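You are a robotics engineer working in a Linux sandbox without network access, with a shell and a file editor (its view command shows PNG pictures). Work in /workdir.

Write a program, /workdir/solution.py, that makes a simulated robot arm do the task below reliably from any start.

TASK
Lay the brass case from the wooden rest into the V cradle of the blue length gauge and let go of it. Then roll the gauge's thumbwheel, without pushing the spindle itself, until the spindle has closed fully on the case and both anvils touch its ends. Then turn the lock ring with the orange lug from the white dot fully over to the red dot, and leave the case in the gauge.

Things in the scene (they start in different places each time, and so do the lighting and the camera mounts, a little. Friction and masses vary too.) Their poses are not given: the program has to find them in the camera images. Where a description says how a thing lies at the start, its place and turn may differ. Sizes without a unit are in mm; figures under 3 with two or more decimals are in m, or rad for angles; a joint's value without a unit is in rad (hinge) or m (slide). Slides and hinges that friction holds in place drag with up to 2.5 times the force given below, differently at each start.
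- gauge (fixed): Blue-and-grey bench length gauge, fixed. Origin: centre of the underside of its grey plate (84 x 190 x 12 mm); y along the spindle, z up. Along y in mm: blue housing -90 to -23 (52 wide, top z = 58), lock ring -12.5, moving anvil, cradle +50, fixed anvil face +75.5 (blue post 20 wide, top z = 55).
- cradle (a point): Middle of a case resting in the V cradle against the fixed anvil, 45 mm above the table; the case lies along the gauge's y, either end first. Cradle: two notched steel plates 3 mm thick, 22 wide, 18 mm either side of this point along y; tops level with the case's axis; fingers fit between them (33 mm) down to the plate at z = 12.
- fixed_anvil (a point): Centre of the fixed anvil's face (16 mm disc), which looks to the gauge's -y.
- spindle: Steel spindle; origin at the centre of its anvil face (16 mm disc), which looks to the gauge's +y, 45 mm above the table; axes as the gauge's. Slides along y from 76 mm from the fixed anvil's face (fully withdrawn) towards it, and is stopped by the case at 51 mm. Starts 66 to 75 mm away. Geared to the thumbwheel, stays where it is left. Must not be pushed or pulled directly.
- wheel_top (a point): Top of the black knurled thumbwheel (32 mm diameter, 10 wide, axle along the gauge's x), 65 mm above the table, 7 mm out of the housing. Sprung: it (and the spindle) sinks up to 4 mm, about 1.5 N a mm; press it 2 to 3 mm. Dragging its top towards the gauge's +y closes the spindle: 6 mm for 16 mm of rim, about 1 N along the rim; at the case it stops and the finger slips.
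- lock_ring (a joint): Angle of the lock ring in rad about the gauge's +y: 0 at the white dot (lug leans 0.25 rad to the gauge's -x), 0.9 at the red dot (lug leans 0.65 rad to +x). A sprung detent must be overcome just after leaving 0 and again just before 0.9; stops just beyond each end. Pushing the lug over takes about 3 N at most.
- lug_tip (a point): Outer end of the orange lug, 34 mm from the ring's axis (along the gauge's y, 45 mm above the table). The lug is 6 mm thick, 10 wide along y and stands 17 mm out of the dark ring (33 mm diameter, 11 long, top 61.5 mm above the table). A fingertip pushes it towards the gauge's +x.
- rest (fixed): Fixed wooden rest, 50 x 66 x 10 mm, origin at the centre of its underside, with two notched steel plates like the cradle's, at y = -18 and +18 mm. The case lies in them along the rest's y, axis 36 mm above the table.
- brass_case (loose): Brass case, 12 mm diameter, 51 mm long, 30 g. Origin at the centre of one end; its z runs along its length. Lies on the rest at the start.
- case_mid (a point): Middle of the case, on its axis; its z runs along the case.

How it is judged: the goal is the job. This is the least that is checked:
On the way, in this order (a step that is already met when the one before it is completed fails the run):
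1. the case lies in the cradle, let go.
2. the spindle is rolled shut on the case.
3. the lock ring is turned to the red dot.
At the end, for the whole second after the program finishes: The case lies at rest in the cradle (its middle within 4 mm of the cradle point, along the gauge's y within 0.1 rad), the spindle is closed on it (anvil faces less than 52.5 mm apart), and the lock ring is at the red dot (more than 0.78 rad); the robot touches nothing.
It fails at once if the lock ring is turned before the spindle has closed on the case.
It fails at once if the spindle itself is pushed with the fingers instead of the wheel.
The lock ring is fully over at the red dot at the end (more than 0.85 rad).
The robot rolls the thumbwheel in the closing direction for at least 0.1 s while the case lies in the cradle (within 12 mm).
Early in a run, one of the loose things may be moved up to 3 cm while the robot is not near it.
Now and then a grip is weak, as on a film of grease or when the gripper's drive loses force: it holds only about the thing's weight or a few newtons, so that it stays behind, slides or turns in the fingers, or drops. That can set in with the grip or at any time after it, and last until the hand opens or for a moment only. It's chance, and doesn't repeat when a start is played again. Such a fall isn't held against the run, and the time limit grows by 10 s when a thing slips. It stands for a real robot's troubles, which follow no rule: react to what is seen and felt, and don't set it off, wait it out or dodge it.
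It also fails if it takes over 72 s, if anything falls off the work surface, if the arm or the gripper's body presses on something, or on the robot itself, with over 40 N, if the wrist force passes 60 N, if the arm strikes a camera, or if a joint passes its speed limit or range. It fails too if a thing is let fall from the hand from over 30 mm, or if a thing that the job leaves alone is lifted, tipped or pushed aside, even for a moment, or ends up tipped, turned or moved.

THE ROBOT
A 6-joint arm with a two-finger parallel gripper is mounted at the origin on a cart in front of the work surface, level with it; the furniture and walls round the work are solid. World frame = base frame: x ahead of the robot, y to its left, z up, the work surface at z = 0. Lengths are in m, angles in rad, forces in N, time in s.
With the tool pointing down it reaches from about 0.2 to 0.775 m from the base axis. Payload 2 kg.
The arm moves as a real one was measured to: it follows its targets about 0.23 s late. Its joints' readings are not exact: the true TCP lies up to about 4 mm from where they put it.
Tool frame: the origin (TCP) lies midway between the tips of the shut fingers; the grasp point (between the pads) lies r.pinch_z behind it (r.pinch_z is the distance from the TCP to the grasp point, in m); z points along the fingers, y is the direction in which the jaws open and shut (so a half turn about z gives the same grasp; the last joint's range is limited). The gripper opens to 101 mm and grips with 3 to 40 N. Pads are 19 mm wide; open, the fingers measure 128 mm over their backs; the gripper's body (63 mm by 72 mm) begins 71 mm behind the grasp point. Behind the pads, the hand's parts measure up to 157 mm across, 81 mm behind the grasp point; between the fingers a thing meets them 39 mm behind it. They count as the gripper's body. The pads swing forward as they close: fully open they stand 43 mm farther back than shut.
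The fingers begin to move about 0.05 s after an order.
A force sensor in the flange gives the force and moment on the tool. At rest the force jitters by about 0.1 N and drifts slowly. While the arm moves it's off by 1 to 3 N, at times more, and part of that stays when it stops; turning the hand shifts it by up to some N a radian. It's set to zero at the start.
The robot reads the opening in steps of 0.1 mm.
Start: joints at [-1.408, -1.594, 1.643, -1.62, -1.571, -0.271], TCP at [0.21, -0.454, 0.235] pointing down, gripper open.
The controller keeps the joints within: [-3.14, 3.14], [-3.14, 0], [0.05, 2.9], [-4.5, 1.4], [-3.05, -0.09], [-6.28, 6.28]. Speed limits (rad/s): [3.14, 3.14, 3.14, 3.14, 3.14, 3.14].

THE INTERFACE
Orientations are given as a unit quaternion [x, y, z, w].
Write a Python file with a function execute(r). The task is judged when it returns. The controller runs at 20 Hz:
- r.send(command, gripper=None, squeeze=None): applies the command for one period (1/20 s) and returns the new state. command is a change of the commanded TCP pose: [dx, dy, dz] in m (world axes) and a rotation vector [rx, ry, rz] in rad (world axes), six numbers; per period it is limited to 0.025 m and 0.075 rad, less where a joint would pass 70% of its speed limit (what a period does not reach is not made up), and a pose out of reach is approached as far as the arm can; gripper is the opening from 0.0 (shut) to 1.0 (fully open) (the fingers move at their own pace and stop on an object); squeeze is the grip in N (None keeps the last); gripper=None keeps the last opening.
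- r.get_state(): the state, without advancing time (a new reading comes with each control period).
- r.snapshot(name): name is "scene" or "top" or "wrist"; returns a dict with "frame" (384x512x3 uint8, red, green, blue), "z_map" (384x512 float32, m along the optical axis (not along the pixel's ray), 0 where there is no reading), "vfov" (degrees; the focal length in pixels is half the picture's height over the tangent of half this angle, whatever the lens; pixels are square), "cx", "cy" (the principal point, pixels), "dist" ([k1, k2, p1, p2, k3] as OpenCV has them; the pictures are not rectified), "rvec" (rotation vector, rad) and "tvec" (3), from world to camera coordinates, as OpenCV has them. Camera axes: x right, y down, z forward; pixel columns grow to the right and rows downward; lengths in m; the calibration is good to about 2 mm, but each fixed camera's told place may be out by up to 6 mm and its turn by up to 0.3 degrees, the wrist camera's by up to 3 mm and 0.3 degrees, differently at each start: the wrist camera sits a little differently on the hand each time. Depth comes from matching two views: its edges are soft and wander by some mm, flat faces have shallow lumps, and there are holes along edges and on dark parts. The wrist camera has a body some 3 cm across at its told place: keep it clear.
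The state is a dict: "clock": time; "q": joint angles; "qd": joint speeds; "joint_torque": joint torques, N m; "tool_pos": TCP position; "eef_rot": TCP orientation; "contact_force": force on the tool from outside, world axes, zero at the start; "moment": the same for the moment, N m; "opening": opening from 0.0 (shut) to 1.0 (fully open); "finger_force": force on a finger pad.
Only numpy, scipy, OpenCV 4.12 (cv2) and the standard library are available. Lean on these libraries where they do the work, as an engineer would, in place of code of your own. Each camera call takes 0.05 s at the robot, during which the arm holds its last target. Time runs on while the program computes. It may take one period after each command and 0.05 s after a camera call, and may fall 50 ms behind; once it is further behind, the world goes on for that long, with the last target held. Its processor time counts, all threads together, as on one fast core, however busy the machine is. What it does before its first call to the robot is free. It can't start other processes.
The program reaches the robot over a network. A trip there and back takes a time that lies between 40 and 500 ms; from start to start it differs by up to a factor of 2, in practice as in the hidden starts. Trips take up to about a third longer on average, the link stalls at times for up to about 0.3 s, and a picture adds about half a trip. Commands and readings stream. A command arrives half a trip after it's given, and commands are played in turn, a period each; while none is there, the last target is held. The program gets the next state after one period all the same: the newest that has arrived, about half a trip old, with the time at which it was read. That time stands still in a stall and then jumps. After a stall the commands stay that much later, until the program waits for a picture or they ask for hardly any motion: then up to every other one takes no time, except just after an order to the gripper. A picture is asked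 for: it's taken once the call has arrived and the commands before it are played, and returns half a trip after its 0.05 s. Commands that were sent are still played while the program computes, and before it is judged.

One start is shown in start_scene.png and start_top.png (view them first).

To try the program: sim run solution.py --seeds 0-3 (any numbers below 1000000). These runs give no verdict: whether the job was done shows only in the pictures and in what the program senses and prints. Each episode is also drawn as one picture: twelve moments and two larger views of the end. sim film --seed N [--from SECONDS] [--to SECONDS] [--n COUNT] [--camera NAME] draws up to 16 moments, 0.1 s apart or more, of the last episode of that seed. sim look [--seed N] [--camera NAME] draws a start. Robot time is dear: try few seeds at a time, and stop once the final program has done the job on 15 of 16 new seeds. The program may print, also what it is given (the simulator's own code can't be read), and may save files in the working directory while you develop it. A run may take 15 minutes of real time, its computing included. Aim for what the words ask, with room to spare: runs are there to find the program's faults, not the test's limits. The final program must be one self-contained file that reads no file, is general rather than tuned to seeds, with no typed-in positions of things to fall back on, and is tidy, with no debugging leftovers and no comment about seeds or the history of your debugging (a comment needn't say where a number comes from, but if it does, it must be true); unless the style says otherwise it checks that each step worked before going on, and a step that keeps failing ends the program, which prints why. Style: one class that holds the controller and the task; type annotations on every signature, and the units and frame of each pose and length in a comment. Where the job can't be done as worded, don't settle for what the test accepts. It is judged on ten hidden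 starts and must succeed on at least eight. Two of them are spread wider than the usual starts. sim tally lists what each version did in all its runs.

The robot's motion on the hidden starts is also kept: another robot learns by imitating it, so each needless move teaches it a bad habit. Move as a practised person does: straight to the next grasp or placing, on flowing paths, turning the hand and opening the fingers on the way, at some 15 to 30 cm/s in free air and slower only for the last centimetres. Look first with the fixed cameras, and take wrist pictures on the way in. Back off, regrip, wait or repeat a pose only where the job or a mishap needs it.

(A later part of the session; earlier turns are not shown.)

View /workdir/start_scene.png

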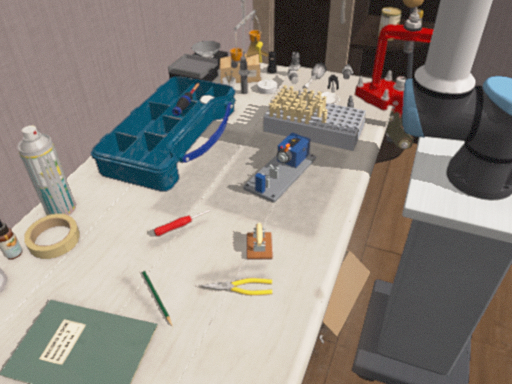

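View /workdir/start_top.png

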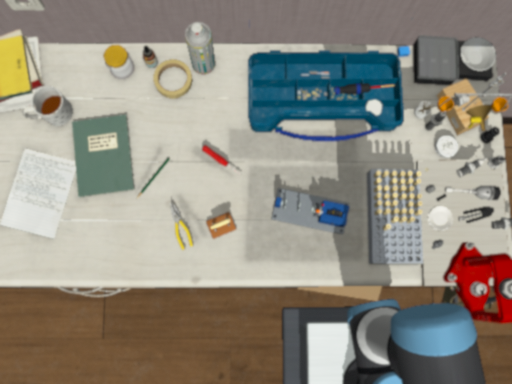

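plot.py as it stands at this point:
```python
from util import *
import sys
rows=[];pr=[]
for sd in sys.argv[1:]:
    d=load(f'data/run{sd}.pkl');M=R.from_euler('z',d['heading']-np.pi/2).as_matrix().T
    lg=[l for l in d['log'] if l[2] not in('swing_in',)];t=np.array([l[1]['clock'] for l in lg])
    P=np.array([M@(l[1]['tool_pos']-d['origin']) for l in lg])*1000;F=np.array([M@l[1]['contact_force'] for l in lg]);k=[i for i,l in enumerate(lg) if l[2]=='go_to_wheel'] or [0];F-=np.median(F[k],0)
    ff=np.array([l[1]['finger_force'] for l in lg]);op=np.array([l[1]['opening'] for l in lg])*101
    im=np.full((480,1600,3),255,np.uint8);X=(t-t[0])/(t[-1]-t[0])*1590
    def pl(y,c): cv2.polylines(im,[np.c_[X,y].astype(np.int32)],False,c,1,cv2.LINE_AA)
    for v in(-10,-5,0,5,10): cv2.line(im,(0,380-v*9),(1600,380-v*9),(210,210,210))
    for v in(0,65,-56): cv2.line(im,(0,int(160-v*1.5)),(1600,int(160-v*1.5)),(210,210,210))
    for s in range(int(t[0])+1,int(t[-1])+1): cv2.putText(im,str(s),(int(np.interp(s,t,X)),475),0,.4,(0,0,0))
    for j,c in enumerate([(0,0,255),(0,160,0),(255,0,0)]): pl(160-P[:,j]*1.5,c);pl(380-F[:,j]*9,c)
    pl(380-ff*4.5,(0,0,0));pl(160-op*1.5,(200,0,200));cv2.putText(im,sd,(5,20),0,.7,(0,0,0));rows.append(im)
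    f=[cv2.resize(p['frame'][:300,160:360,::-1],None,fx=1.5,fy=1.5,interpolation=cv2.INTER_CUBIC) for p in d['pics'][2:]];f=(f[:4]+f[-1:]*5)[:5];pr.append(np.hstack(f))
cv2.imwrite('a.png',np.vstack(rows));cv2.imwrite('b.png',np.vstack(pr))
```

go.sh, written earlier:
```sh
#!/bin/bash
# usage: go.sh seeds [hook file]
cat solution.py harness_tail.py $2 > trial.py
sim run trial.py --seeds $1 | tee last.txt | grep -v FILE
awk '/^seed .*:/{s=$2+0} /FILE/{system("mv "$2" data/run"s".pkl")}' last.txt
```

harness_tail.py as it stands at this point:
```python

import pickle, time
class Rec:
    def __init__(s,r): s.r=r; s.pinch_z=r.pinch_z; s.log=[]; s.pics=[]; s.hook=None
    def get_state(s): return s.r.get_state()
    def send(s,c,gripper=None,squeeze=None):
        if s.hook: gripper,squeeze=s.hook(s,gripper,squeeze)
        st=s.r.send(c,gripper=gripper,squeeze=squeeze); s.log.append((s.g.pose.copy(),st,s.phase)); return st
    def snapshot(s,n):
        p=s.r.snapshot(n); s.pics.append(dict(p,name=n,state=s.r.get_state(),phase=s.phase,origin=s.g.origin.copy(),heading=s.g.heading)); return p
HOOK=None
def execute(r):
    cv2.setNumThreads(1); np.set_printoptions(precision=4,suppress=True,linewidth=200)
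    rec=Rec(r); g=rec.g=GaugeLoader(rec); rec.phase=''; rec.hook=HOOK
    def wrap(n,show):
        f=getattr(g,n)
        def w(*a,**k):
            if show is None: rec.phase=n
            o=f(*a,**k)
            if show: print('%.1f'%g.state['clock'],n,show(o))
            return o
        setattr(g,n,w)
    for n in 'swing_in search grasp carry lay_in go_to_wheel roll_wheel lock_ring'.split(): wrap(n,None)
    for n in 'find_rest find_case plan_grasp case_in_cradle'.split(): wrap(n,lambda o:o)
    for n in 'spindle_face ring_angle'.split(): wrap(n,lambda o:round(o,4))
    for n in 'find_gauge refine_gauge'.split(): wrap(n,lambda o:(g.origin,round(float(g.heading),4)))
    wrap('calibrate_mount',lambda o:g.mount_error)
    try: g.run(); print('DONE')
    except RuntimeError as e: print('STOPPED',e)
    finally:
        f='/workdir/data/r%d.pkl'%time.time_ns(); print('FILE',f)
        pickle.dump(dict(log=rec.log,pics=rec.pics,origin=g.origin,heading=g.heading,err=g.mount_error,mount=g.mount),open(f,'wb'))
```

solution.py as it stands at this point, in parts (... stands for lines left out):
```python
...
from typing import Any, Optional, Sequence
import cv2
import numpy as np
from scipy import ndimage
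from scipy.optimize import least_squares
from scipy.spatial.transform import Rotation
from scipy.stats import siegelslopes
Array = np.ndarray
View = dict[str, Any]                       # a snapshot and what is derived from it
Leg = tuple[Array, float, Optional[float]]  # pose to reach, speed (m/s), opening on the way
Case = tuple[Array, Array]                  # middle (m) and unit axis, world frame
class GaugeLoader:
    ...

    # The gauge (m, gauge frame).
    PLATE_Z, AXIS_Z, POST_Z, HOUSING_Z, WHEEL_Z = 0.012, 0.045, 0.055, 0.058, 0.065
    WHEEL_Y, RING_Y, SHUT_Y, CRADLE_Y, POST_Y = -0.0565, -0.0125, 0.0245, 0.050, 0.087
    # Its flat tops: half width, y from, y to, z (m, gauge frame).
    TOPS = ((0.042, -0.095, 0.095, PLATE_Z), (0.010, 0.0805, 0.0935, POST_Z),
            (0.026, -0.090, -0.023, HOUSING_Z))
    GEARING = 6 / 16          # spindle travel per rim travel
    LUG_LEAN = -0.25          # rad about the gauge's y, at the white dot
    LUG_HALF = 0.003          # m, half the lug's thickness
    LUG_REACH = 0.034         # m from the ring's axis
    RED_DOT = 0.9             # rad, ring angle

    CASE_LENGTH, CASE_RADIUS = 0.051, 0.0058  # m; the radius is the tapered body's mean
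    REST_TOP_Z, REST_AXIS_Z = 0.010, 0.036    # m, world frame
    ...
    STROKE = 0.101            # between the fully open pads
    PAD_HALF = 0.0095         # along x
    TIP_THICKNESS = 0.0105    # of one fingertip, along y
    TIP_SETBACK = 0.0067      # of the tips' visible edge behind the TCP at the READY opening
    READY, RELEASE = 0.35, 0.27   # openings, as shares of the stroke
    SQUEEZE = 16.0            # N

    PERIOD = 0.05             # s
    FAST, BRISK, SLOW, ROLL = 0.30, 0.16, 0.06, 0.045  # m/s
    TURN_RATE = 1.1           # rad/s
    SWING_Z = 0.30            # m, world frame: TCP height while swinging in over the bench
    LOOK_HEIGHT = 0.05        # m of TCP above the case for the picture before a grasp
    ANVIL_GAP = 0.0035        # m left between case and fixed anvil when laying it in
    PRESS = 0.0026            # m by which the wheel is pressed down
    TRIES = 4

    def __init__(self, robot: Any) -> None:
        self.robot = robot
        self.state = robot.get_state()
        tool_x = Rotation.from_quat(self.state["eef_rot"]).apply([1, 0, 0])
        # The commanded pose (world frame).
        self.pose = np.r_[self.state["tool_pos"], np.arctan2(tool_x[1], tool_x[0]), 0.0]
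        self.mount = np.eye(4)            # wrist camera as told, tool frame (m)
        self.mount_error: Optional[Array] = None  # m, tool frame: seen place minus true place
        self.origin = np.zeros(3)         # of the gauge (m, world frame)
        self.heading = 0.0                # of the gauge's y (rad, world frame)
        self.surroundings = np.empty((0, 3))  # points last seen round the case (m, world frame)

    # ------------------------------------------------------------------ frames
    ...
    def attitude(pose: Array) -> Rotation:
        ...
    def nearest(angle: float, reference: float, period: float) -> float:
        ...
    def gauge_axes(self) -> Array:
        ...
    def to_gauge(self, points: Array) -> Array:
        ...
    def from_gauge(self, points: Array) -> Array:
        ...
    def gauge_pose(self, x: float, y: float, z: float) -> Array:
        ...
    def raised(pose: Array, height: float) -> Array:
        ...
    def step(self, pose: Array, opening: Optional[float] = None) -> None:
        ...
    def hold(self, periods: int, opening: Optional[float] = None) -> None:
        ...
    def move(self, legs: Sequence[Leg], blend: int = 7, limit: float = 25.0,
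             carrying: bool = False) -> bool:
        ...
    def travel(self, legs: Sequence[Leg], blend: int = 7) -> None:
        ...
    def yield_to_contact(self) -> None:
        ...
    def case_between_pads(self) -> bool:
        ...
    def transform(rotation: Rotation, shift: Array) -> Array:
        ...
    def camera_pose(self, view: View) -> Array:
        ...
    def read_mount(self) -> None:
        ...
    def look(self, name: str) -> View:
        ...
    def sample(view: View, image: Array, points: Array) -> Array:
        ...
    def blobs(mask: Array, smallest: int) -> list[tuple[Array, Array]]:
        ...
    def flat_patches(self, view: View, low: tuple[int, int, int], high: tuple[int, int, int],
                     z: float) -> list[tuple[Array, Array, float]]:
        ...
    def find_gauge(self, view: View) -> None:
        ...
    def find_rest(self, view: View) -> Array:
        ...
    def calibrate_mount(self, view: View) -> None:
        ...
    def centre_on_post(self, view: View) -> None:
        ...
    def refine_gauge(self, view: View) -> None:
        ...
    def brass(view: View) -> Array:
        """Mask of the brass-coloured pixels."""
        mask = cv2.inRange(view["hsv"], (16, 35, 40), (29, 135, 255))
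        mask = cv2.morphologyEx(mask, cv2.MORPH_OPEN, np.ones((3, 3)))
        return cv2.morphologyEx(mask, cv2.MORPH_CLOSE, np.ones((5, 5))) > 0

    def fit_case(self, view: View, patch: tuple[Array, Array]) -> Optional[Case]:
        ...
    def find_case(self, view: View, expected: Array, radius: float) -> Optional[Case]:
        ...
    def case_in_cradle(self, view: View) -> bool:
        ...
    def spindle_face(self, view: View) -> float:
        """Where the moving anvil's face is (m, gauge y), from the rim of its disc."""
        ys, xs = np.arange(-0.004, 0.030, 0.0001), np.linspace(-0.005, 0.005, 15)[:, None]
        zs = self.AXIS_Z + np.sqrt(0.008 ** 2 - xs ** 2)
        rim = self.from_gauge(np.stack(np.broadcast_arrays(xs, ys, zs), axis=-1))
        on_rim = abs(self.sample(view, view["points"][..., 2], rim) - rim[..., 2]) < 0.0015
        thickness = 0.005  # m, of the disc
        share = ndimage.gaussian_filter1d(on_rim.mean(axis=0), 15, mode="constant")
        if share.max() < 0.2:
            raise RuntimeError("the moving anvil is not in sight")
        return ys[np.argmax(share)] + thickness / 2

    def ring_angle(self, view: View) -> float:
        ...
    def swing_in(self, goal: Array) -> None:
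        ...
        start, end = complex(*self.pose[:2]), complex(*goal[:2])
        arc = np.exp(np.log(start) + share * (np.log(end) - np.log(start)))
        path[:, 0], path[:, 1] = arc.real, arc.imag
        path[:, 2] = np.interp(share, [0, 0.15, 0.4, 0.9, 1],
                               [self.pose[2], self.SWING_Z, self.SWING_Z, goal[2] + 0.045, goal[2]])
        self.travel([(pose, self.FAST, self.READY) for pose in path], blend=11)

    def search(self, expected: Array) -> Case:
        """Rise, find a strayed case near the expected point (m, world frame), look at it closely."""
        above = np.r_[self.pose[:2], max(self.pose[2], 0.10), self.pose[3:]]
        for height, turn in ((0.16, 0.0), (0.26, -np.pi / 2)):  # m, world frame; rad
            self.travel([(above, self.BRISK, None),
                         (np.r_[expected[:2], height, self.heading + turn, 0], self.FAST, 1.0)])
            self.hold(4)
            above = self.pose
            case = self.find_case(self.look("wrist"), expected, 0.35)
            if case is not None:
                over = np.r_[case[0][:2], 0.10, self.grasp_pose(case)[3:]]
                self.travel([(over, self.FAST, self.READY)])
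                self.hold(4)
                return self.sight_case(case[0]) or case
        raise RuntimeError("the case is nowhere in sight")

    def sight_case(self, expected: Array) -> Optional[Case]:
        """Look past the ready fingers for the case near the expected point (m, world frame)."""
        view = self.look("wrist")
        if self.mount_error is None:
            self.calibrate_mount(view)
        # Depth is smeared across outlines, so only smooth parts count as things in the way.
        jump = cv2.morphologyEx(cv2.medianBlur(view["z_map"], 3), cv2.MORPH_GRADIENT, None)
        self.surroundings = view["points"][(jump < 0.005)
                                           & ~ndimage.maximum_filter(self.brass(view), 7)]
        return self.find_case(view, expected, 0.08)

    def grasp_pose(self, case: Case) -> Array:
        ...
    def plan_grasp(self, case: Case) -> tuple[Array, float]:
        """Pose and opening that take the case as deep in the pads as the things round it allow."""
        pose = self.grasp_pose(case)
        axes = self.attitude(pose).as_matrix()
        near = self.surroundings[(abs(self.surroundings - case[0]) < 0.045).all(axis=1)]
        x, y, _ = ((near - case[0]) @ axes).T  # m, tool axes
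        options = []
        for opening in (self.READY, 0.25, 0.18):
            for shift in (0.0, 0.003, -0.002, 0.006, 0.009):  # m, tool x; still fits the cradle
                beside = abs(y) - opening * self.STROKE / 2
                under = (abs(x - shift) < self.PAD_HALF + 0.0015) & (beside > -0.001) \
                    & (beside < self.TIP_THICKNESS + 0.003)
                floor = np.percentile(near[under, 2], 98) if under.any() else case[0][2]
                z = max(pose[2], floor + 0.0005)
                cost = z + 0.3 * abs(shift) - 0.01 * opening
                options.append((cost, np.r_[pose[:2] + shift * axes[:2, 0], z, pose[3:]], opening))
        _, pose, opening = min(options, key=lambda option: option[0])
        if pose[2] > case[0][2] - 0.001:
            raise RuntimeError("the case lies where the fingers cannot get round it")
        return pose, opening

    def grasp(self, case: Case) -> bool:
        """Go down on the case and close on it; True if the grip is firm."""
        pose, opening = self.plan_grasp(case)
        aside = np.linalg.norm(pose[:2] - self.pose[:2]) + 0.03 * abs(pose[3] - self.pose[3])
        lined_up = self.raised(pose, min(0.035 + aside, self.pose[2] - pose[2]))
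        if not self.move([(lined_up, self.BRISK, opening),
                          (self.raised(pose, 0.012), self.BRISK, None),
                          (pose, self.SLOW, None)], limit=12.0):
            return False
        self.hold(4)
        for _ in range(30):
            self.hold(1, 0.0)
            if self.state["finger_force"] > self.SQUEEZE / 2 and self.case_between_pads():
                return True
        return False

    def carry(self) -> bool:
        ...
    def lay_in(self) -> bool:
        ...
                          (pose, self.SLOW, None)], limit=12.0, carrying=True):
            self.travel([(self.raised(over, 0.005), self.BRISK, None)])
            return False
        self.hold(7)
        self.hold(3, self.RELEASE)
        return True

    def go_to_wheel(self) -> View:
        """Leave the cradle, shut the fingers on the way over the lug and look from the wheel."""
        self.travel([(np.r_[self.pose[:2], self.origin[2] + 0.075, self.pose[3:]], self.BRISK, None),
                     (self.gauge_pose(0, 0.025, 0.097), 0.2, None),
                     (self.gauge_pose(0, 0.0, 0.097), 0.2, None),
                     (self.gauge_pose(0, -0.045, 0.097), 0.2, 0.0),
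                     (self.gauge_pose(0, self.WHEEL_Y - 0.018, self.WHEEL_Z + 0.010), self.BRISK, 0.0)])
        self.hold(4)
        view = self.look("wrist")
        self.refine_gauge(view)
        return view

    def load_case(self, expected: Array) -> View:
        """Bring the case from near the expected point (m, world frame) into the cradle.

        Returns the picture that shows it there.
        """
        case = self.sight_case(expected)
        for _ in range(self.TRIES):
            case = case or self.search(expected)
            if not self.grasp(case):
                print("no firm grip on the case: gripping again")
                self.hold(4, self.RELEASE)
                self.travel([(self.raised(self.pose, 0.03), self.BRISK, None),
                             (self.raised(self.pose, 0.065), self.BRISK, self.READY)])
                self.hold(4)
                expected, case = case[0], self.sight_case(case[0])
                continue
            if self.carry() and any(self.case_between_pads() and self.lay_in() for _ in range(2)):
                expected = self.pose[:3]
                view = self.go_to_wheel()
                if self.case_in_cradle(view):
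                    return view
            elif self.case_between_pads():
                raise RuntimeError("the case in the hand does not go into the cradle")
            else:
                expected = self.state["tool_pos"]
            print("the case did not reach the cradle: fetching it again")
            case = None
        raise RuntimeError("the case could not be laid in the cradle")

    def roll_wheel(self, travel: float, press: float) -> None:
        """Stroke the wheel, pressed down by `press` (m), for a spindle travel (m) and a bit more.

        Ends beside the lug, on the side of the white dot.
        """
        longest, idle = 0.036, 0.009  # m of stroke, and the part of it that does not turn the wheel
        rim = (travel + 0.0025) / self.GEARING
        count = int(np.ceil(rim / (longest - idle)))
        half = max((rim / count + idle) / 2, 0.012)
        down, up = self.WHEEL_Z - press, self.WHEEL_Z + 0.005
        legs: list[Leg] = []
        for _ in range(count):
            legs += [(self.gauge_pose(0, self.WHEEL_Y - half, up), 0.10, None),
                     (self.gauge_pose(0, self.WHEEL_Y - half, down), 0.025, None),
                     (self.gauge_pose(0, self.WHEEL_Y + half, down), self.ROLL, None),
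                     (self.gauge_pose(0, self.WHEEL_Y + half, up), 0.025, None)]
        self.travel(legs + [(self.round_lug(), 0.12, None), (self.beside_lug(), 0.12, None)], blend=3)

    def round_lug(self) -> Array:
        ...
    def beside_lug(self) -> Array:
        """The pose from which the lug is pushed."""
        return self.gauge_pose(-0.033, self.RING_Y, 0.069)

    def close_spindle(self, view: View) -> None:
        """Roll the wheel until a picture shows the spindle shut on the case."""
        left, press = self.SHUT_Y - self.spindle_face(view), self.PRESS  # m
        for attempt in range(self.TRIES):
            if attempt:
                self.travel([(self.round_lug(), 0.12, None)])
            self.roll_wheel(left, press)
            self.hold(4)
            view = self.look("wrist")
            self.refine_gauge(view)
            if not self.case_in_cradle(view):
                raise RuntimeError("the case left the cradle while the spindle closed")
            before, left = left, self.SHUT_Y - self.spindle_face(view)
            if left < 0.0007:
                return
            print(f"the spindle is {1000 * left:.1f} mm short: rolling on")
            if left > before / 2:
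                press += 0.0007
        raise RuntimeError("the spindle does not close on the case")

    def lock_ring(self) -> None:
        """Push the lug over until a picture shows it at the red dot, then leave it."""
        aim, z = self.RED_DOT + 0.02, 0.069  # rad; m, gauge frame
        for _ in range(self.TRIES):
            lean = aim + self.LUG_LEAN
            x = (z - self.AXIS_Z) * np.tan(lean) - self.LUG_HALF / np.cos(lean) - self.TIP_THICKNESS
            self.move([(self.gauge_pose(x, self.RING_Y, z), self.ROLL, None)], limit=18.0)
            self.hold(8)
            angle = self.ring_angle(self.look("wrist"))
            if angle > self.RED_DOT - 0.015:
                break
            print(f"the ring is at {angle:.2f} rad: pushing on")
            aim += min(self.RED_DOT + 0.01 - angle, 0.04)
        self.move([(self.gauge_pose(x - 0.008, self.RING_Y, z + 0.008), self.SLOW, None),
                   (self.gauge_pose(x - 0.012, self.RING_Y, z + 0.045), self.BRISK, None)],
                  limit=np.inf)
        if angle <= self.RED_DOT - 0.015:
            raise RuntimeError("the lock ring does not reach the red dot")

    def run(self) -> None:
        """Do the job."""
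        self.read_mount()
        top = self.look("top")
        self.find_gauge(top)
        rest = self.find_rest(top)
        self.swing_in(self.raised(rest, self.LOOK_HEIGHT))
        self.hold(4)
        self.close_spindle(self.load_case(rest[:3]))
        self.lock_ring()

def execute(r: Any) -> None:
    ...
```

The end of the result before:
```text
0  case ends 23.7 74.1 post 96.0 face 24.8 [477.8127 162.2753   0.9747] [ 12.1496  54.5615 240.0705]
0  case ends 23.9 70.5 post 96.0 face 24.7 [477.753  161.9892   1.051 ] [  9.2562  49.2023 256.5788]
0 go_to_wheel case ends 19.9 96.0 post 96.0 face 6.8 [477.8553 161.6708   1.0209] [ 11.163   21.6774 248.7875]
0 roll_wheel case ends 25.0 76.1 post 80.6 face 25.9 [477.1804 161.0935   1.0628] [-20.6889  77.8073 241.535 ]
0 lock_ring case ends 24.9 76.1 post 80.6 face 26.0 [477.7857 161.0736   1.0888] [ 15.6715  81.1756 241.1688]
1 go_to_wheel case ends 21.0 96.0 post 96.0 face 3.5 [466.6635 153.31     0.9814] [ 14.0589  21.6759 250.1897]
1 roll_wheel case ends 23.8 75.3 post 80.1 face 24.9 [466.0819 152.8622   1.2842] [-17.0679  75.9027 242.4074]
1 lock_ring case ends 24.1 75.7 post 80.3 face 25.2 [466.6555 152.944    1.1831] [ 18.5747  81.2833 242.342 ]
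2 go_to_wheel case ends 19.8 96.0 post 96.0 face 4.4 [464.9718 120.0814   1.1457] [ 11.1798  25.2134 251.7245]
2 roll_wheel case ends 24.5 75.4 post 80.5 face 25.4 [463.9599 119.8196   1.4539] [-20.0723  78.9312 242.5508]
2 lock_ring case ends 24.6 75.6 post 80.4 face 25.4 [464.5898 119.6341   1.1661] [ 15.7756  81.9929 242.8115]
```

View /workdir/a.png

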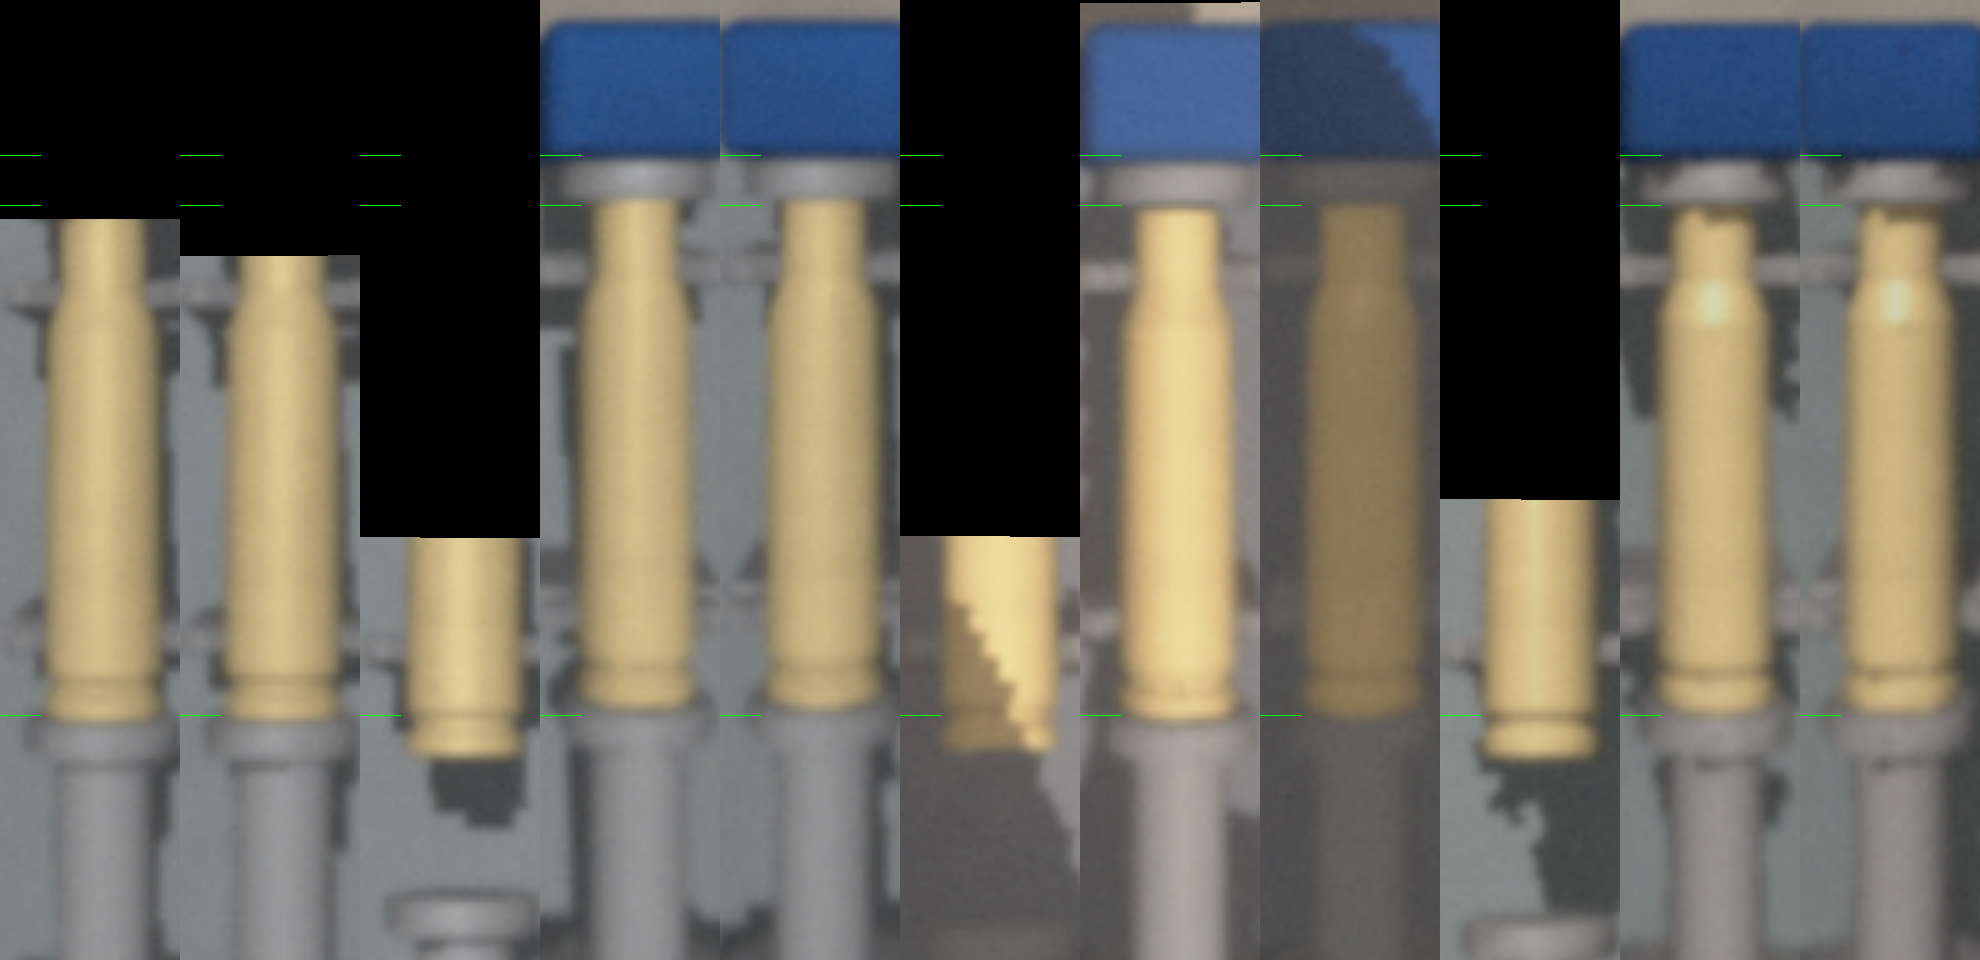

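```bash
cd /workdir; python3 - <<'E'
s=open('solution.py').read()
def rep(a,b):
    global s
    assert s.count(a)==1,a
    s=s.replace(a,b)
def fn(name,new):
    global s
    a=s.index("    def %s("%name);b=s.index("\n    def ",a+5)
    s=s[:a]+new.strip('\n')+'\n'+s[b:]
rep("ANVIL_GAP = 0.0035 ","ANVIL_GAP = 0.003  ")
rep("(29, 135, 255)","(38, 135, 255)")
rep('''        thickness = 0.005  # m, of the disc
''','')
rep("return ys[np.argmax(share)] + thickness / 2\n",'''return ys[np.argmax(share)] + 0.0015  # m from the middle of the seen rim to the face

    def play(self, view: View) -> float:
        """By how much (m) the anvils are farther apart than the case is long, seen from above."""
        ys, xs = np.arange(0.077, 0.084, 0.0001), np.linspace(-0.004, 0.004, 9)[:, None]
        strip = self.from_gauge(np.stack(np.broadcast_arrays(xs, ys, self.POST_Z), axis=-1))
        red, blue = (self.sample(view, view["frame"][..., c], strip).mean(axis=0) for c in (0, 2))
        rise = ndimage.gaussian_filter1d(blue / (red + blue + 1), 5, order=1)
        fixed_face = ys[np.argmax(rise)] - 0.0045  # m, gauge y: the anvil stands out of the post
        return fixed_face - self.spindle_face(view) - self.CASE_LENGTH
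''')
fn('search','''
    def search(self, expected: Array) -> Case:
        """Look for a strayed case near the expected point (m, world frame), from ever higher."""
        low = 0.10  # m, world frame: clear of the gauge
        for height, turn in ((low, 0.0), (0.19, 0.0), (0.26, -np.pi / 2)):  # m, world frame; rad
            heading = self.pose[3] if height == low else self.heading + turn
            self.travel([(self.raised(self.pose, max(low - self.pose[2], 0)), self.BRISK, None),
                         (np.r_[expected[:2], height, heading, 0], self.FAST,
                          self.READY if height == low else 1.0)])
            self.hold(6)
            case = self.sight_case(expected, 0.35)
            if case is None:
                continue
            if height == low and np.linalg.norm(case[0][:2] - self.pose[:2]) < 0.05:
                return case
            self.travel([(np.r_[case[0][:2], low, self.grasp_pose(case)[3:]], self.FAST, self.READY)])
            self.hold(4)
            return self.sight_case(case[0]) or case
        raise RuntimeError("the case is nowhere in sight")
''')
rep('def sight_case(self, expected: Array) -> Optional[Case]:\n        """Look past the ready fingers for the case near the expected point (m, world frame)."""','def sight_case(self, expected: Array, radius: float = 0.08) -> Optional[Case]:\n        """Look for the case within a radius (m) of the expected point (m, world frame)."""')
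rep("self.find_case(view, expected, 0.08)","self.find_case(view, expected, radius)")
rep("(0.0, 0.003, -0.002, 0.006, 0.009)","(0.0, 0.003, 0.006, 0.008)")
rep('''        pose, opening = self.plan_grasp(case)
''','''        pose, opening = self.plan_grasp(case)
        to_tool = self.attitude(pose).inv()
        self.held = to_tool.apply(case[0] - pose[:3]), to_tool.apply(case[1])
''')
rep('''(m, world frame)

    # ------------------------------------------------------------------ frames''','''(m, world frame)
        self.held = np.zeros(3), np.zeros(3)  # the gripped case's middle (m) and axis, tool frame

    # ------------------------------------------------------------------ frames''')
fn('lay_in','''
    def release_pose(self) -> Array:
        """The pose that puts the case, as it sits in the hand, into the cradle."""
        middle, axis = self.held
        tilt = np.arctan(axis[2] / axis[0])
        pose = self.gauge_pose(0, self.CRADLE_Y - self.ANVIL_GAP, self.AXIS_Z + 0.0003)
        if abs(tilt) > 0.07:
            # Level the case as far as the cradle leaves room; its low end takes up the rest.
            pose[4] = -np.clip(tilt, -0.15, 0.15)
            pose[2] += self.CASE_LENGTH / 3 * abs(np.sin(tilt + pose[4]))
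        pose[:3] -= self.attitude(pose).apply(middle * [1, 0, 1])
        if abs(self.to_gauge(pose[:3])[1] - self.CRADLE_Y) > self.CRADLE_HALF - self.PAD_HALF:
            pose[2] = max(pose[2], self.origin[2] + self.AXIS_Z + 0.002)  # tips above the plates
        return pose

    def lay_in(self) -> bool:
        """See how the case sits in the hand, lower it into the cradle and let go."""
        self.hold(4)
        view = self.look("wrist")
        self.centre_on_post(view)
        self.refine_gauge(view)
        if not self.case_between_pads():
            return False
        axes, tcp = view["tool"][:3, :3], view["tool"][:3, 3]
        case = self.find_case(view, tcp, 0.03)
        if case is not None:
            self.held = (case[0] - tcp) @ axes, case[1] @ axes
        pose = self.release_pose()
        over = np.r_[pose[:2], self.pose[2] - 0.005, pose[3:]]
        if not self.move([(over, self.BRISK, None), ((over + pose) / 2, self.BRISK, None),
                          (pose, self.SLOW, None)], limit=12.0, carrying=True):
            self.travel([(self.raised(over, 0.005), self.BRISK, None)])
            return False
        self.hold(7)
        self.hold(3, self.RELEASE)
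        return True
''')
rep("    GEARING = 6","    CRADLE_HALF = 0.0165      # m from the cradle's middle to each of its plates\n    GEARING = 6")
fn('go_to_wheel','''
    def go_to_wheel(self) -> View:
        """Leave the cradle, shut the fingers on the way over the lug and look from the wheel."""
        clear = self.raised(self.pose, max(self.origin[2] + 0.075 - self.pose[2], 0))
        over_lug = 0.097  # m, gauge z
        start = self.gauge_pose(0, self.WHEEL_Y - 0.016, self.WHEEL_Z + 0.010)
        self.travel([(clear, self.BRISK, None),
                     (self.gauge_pose(0, 0.025, over_lug), 0.2, None),
                     (self.gauge_pose(0, 0.0, over_lug), 0.2, None),
                     (self.gauge_pose(0, -0.045, over_lug), 0.2, 0.0), (start, self.BRISK, 0.0)])
        self.hold(4)
        view = self.look("wrist")
        self.refine_gauge(view)
        return view

    def seated(self, case: Case) -> bool:
        """Whether a case lies in both notches of the cradle."""
        off = self.to_gauge(case[0]) - [0, self.CRADLE_Y - self.ANVIL_GAP, self.AXIS_Z]  # m
        return bool((abs(off) < [0.003, 0.005, 0.002]).all()
                    and abs(case[1] @ self.gauge_axes()[1]) > np.cos(0.1))

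    def transfer(self, case: Case) -> tuple[bool, Array]:
        """Take the case to the cradle once: whether it was laid in, and where it was left (m, world)."""
        if not self.grasp(case):
            self.hold(4, self.RELEASE)
            return False, case[0]
        laid = self.carry() and (self.lay_in() or (self.case_between_pads() and self.lay_in()))
        if not laid and self.case_between_pads():
            raise RuntimeError("the case in the hand does not go into the cradle")
        return laid, self.state["tool_pos"]
''')
fn('load_case','''
    def load_case(self, expected: Array) -> View:
        """Bring the case from near the expected point (m, world frame) into the cradle.

        Returns the picture that shows it there.
        """
        case = self.sight_case(expected)
        for _ in range(self.TRIES):
            case = case or self.search(expected)
            laid, expected = (True, case[0]) if self.seated(case) else self.transfer(case)
            if laid:
                view = self.go_to_wheel()
                if self.case_in_cradle(view):
                    return view
            print("the case did not reach the cradle: fetching it again")
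            case = None
        raise RuntimeError("the case could not be laid in the cradle")
''')
rep("0.036, 0.009  # m of stroke, and the part of it that does not turn the wheel","0.037, 0.0105  # m of stroke, and the part that does not turn the wheel")
rep("(travel + 0.0025)","(travel + 0.0035)")
rep('for a spindle travel (m) and a bit more.','for a spindle travel (m) and until it slips.')
rep("before, left = left, self.SHUT_Y - self.spindle_face(view)","before, left = left, self.play(view)")
rep("left < 0.0007","left < 0.0009")
fn('lock_ring','''
    def lock_ring(self) -> None:
        """Push the lug over to its stop, lift off and see that it stays at the red dot."""
        aim, z = self.RED_DOT + 0.07, self.PUSH_Z  # rad, allowing for the fingers' give; m, gauge z
        for attempt in range(self.TRIES):
            if attempt:
                self.travel([(self.raised(self.beside_lug(), 0.03), self.BRISK, None),
                             (self.beside_lug(), self.SLOW, None)])
            lean = aim + self.LUG_LEAN
            x = (z - self.AXIS_Z) * np.tan(lean) - self.LUG_HALF / np.cos(lean) - self.TIP_THICKNESS
            self.move([(self.gauge_pose(x, self.RING_Y, z), self.ROLL, None)], limit=18.0)
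            self.hold(5)
            self.move([(self.gauge_pose(x - 0.006, self.RING_Y, z + 0.006), self.SLOW, None),
                       (self.gauge_pose(x - 0.010, self.RING_Y - 0.005, z + 0.04), self.BRISK, None)],
                      limit=np.inf)
            self.hold(5)
            view = self.look("wrist")
            self.refine_gauge(view)
            angle = self.ring_angle(view)
            if angle > self.RED_DOT - 0.03:
                return
            print(f"the ring is at {angle:.2f} rad: pushing again")
            aim += 0.03
        raise RuntimeError("the lock ring does not reach the red dot")
''')
rep("self.RING_Y, 0.069)","self.RING_Y, self.PUSH_Z)")
rep("    TRIES = 4","    PUSH_Z = 0.069            # m, gauge frame: fingertip height for pushing the lug\n    TRIES = 4")
open('solution.py','w').write(s)
E
sed -i "s/'spindle_face ring_angle'/'spindle_face play ring_angle'/; s/^    wrap('calibrate_mount'.*/&\n    wrap('release_pose',lambda o:(g.held,g.to_gauge(o[:3]),o[4]))/; s/'find_gauge refine_gauge'/'find_gauge'/" harness_tail.py; bash go.sh 6-9; python3 plot.py 6 8 9
```

View /workdir/a.png

```text
seed 6: ran (20.85 s, 0.14 s of it while the program computed)
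  peaks (forces smoothed over 0.04 s; joint_speed as a share of its limit): {'wrist_N': 8.5, 'joint_speed': 0.18}
  printed:
    0.0 find_gauge (array([0.4725, 0.1207, 0.    ]), 1.5404)
    0.0 find_rest [0.4997 0.345  0.036  1.5942 0.    ]
    4.4 calibrate_mount [-0.0006  0.0012 -0.0011]
    4.4 find_case (array([0.5015, 0.3477, 0.0364]), array([ 0.0016,  0.9999, -0.0141]))
    4.4 plan_grasp (array([0.5015, 0.3477, 0.0214, 1.5692, 0.    ]), 0.35)
    7.8 find_case (array([0.474 , 0.1714, 0.0883]), array([-0.0406, -0.9983,  0.0423]))
    7.8 release_pose ((array([ 0.0002, -0.0006, -0.0147]), array([-0.999 , -0.0106, -0.0423])), array([-0.    ,  0.0468,  0.0306]), np.float64(0.0))
    10.8 case_in_cradle True
    10.8 spindle_face 0.001
    16.6 case_in_cradle True
    16.6 spindle_face 0.024
    16.6 play 0.0
    19.3 ring_angle 0.93
    DONE
seed 7: ran (20.81 s, 0.1 s of it while the program computed)
  peaks (forces smoothed over 0.04 s; joint_speed as a share of its limit): {'wrist_N': 12.81, 'joint_speed': 0.18}
  printed:
    0.0 find_gauge (array([0.443 , 0.1804, 0.    ]), 1.4037)
    0.0 find_rest [0.4038 0.4097 0.036  1.8385 0.    ]
    4.6 calibrate_mount [-0.0011 -0.0006  0.001 ]
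    4.6 find_case (array([0.405 , 0.4108, 0.0365]), array([-0.258 ,  0.9658, -0.0247]))
    4.6 plan_grasp (array([0.405 , 0.4108, 0.0215, 1.8318, 0.    ]), 0.35)
    8.0 find_case (array([0.4495, 0.2292, 0.086 ]), array([ 0.1691,  0.985 , -0.0345]))
    8.0 release_pose ((array([-0.0007, -0.0006, -0.0126]), array([0.9994, 0.01  , 0.0344])), array([0.    , 0.0477, 0.0327]), np.float64(0.0))
    10.9 case_in_cradle True
    10.9 spindle_face 0.0021
    16.7 case_in_cradle True
    16.7 spindle_face 0.0236
    16.7 play 0.0002
    19.3 ring_angle 0.922
    DONE
seed 8: ran (20.74 s, 0.07 s of it while the program computed)
  peaks (forces smoothed over 0.04 s; joint_speed as a share of its limit): {'wrist_N': 7.8, 'joint_speed': 0.22}
  printed:
    0.0 find_gauge (array([0.4851, 0.1862, 0.    ]), 1.6621)
    0.0 find_rest [0.5221 0.3887 0.036  1.3973 0.    ]
    4.6 calibrate_mount [-0.0014 -0.0006  0.0005]
    4.6 find_case (array([0.5257, 0.3914, 0.0379]), array([ 0.1663,  0.9771, -0.1329]))
    4.6 plan_grasp (array([0.5257, 0.3914, 0.0229, 1.4022, 0.    ]), 0.35)
    7.9 find_case (array([0.4815, 0.2352, 0.0871]), array([-0.0699,  0.9975, -0.0114]))
    7.9 release_pose ((array([-0.0014, -0.0007, -0.0134]), array([0.9998, 0.0146, 0.0114])), array([0.    , 0.0484, 0.0319]), np.float64(0.0))
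    10.9 case_in_cradle True
    10.9 spindle_face 0.0051
    16.7 case_in_cradle True
    16.7 spindle_face 0.0247
    16.7 play 0.0005
    19.3 ring_angle 0.938
    DONE
seed 9: ran (21.44 s, 0.09 s of it while the program computed)
  peaks (forces smoothed over 0.04 s; joint_speed as a share of its limit): {'wrist_N': 8.46, 'joint_speed': 0.18}
  printed:
    0.0 find_gauge (array([0.493 , 0.1868, 0.    ]), 1.7399)
    0.0 find_rest [0.4715 0.4539 0.036  1.9061 0.    ]
    4.8 calibrate_mount [-0.0007  0.0015  0.0009]
    4.8 find_case (array([0.4667, 0.4542, 0.0367]), array([-0.3235,  0.9459, -0.0264]))
    4.8 plan_grasp (array([0.4667, 0.4542, 0.0217, 1.9004, 0.    ]), 0.35)
    8.4 find_case (array([0.4846, 0.2349, 0.0881]), array([-0.1665,  0.9857, -0.0272]))
    8.4 release_pose ((array([-0.0009, -0.0005, -0.0147]), array([0.9996, 0.0036, 0.0271])), array([0.    , 0.0479, 0.0306]), np.float64(0.0))
    11.4 case_in_cradle True
    11.4 spindle_face -0.0003
    17.3 case_in_cradle True
    17.3 spindle_face 0.0241
    17.3 play 0.0004
    19.9 ring_angle 0.934
    DONE
seed 6 drawn, picture: /workdir/pics/film_13_6.png
seed 7 drawn, picture: /workdir/pics/film_13_7.png
seed 8 drawn, picture: /workdir/pics/film_13_8.png
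seed 9 drawn, picture: /workdir/pics/film_13_9.png
4 run
```

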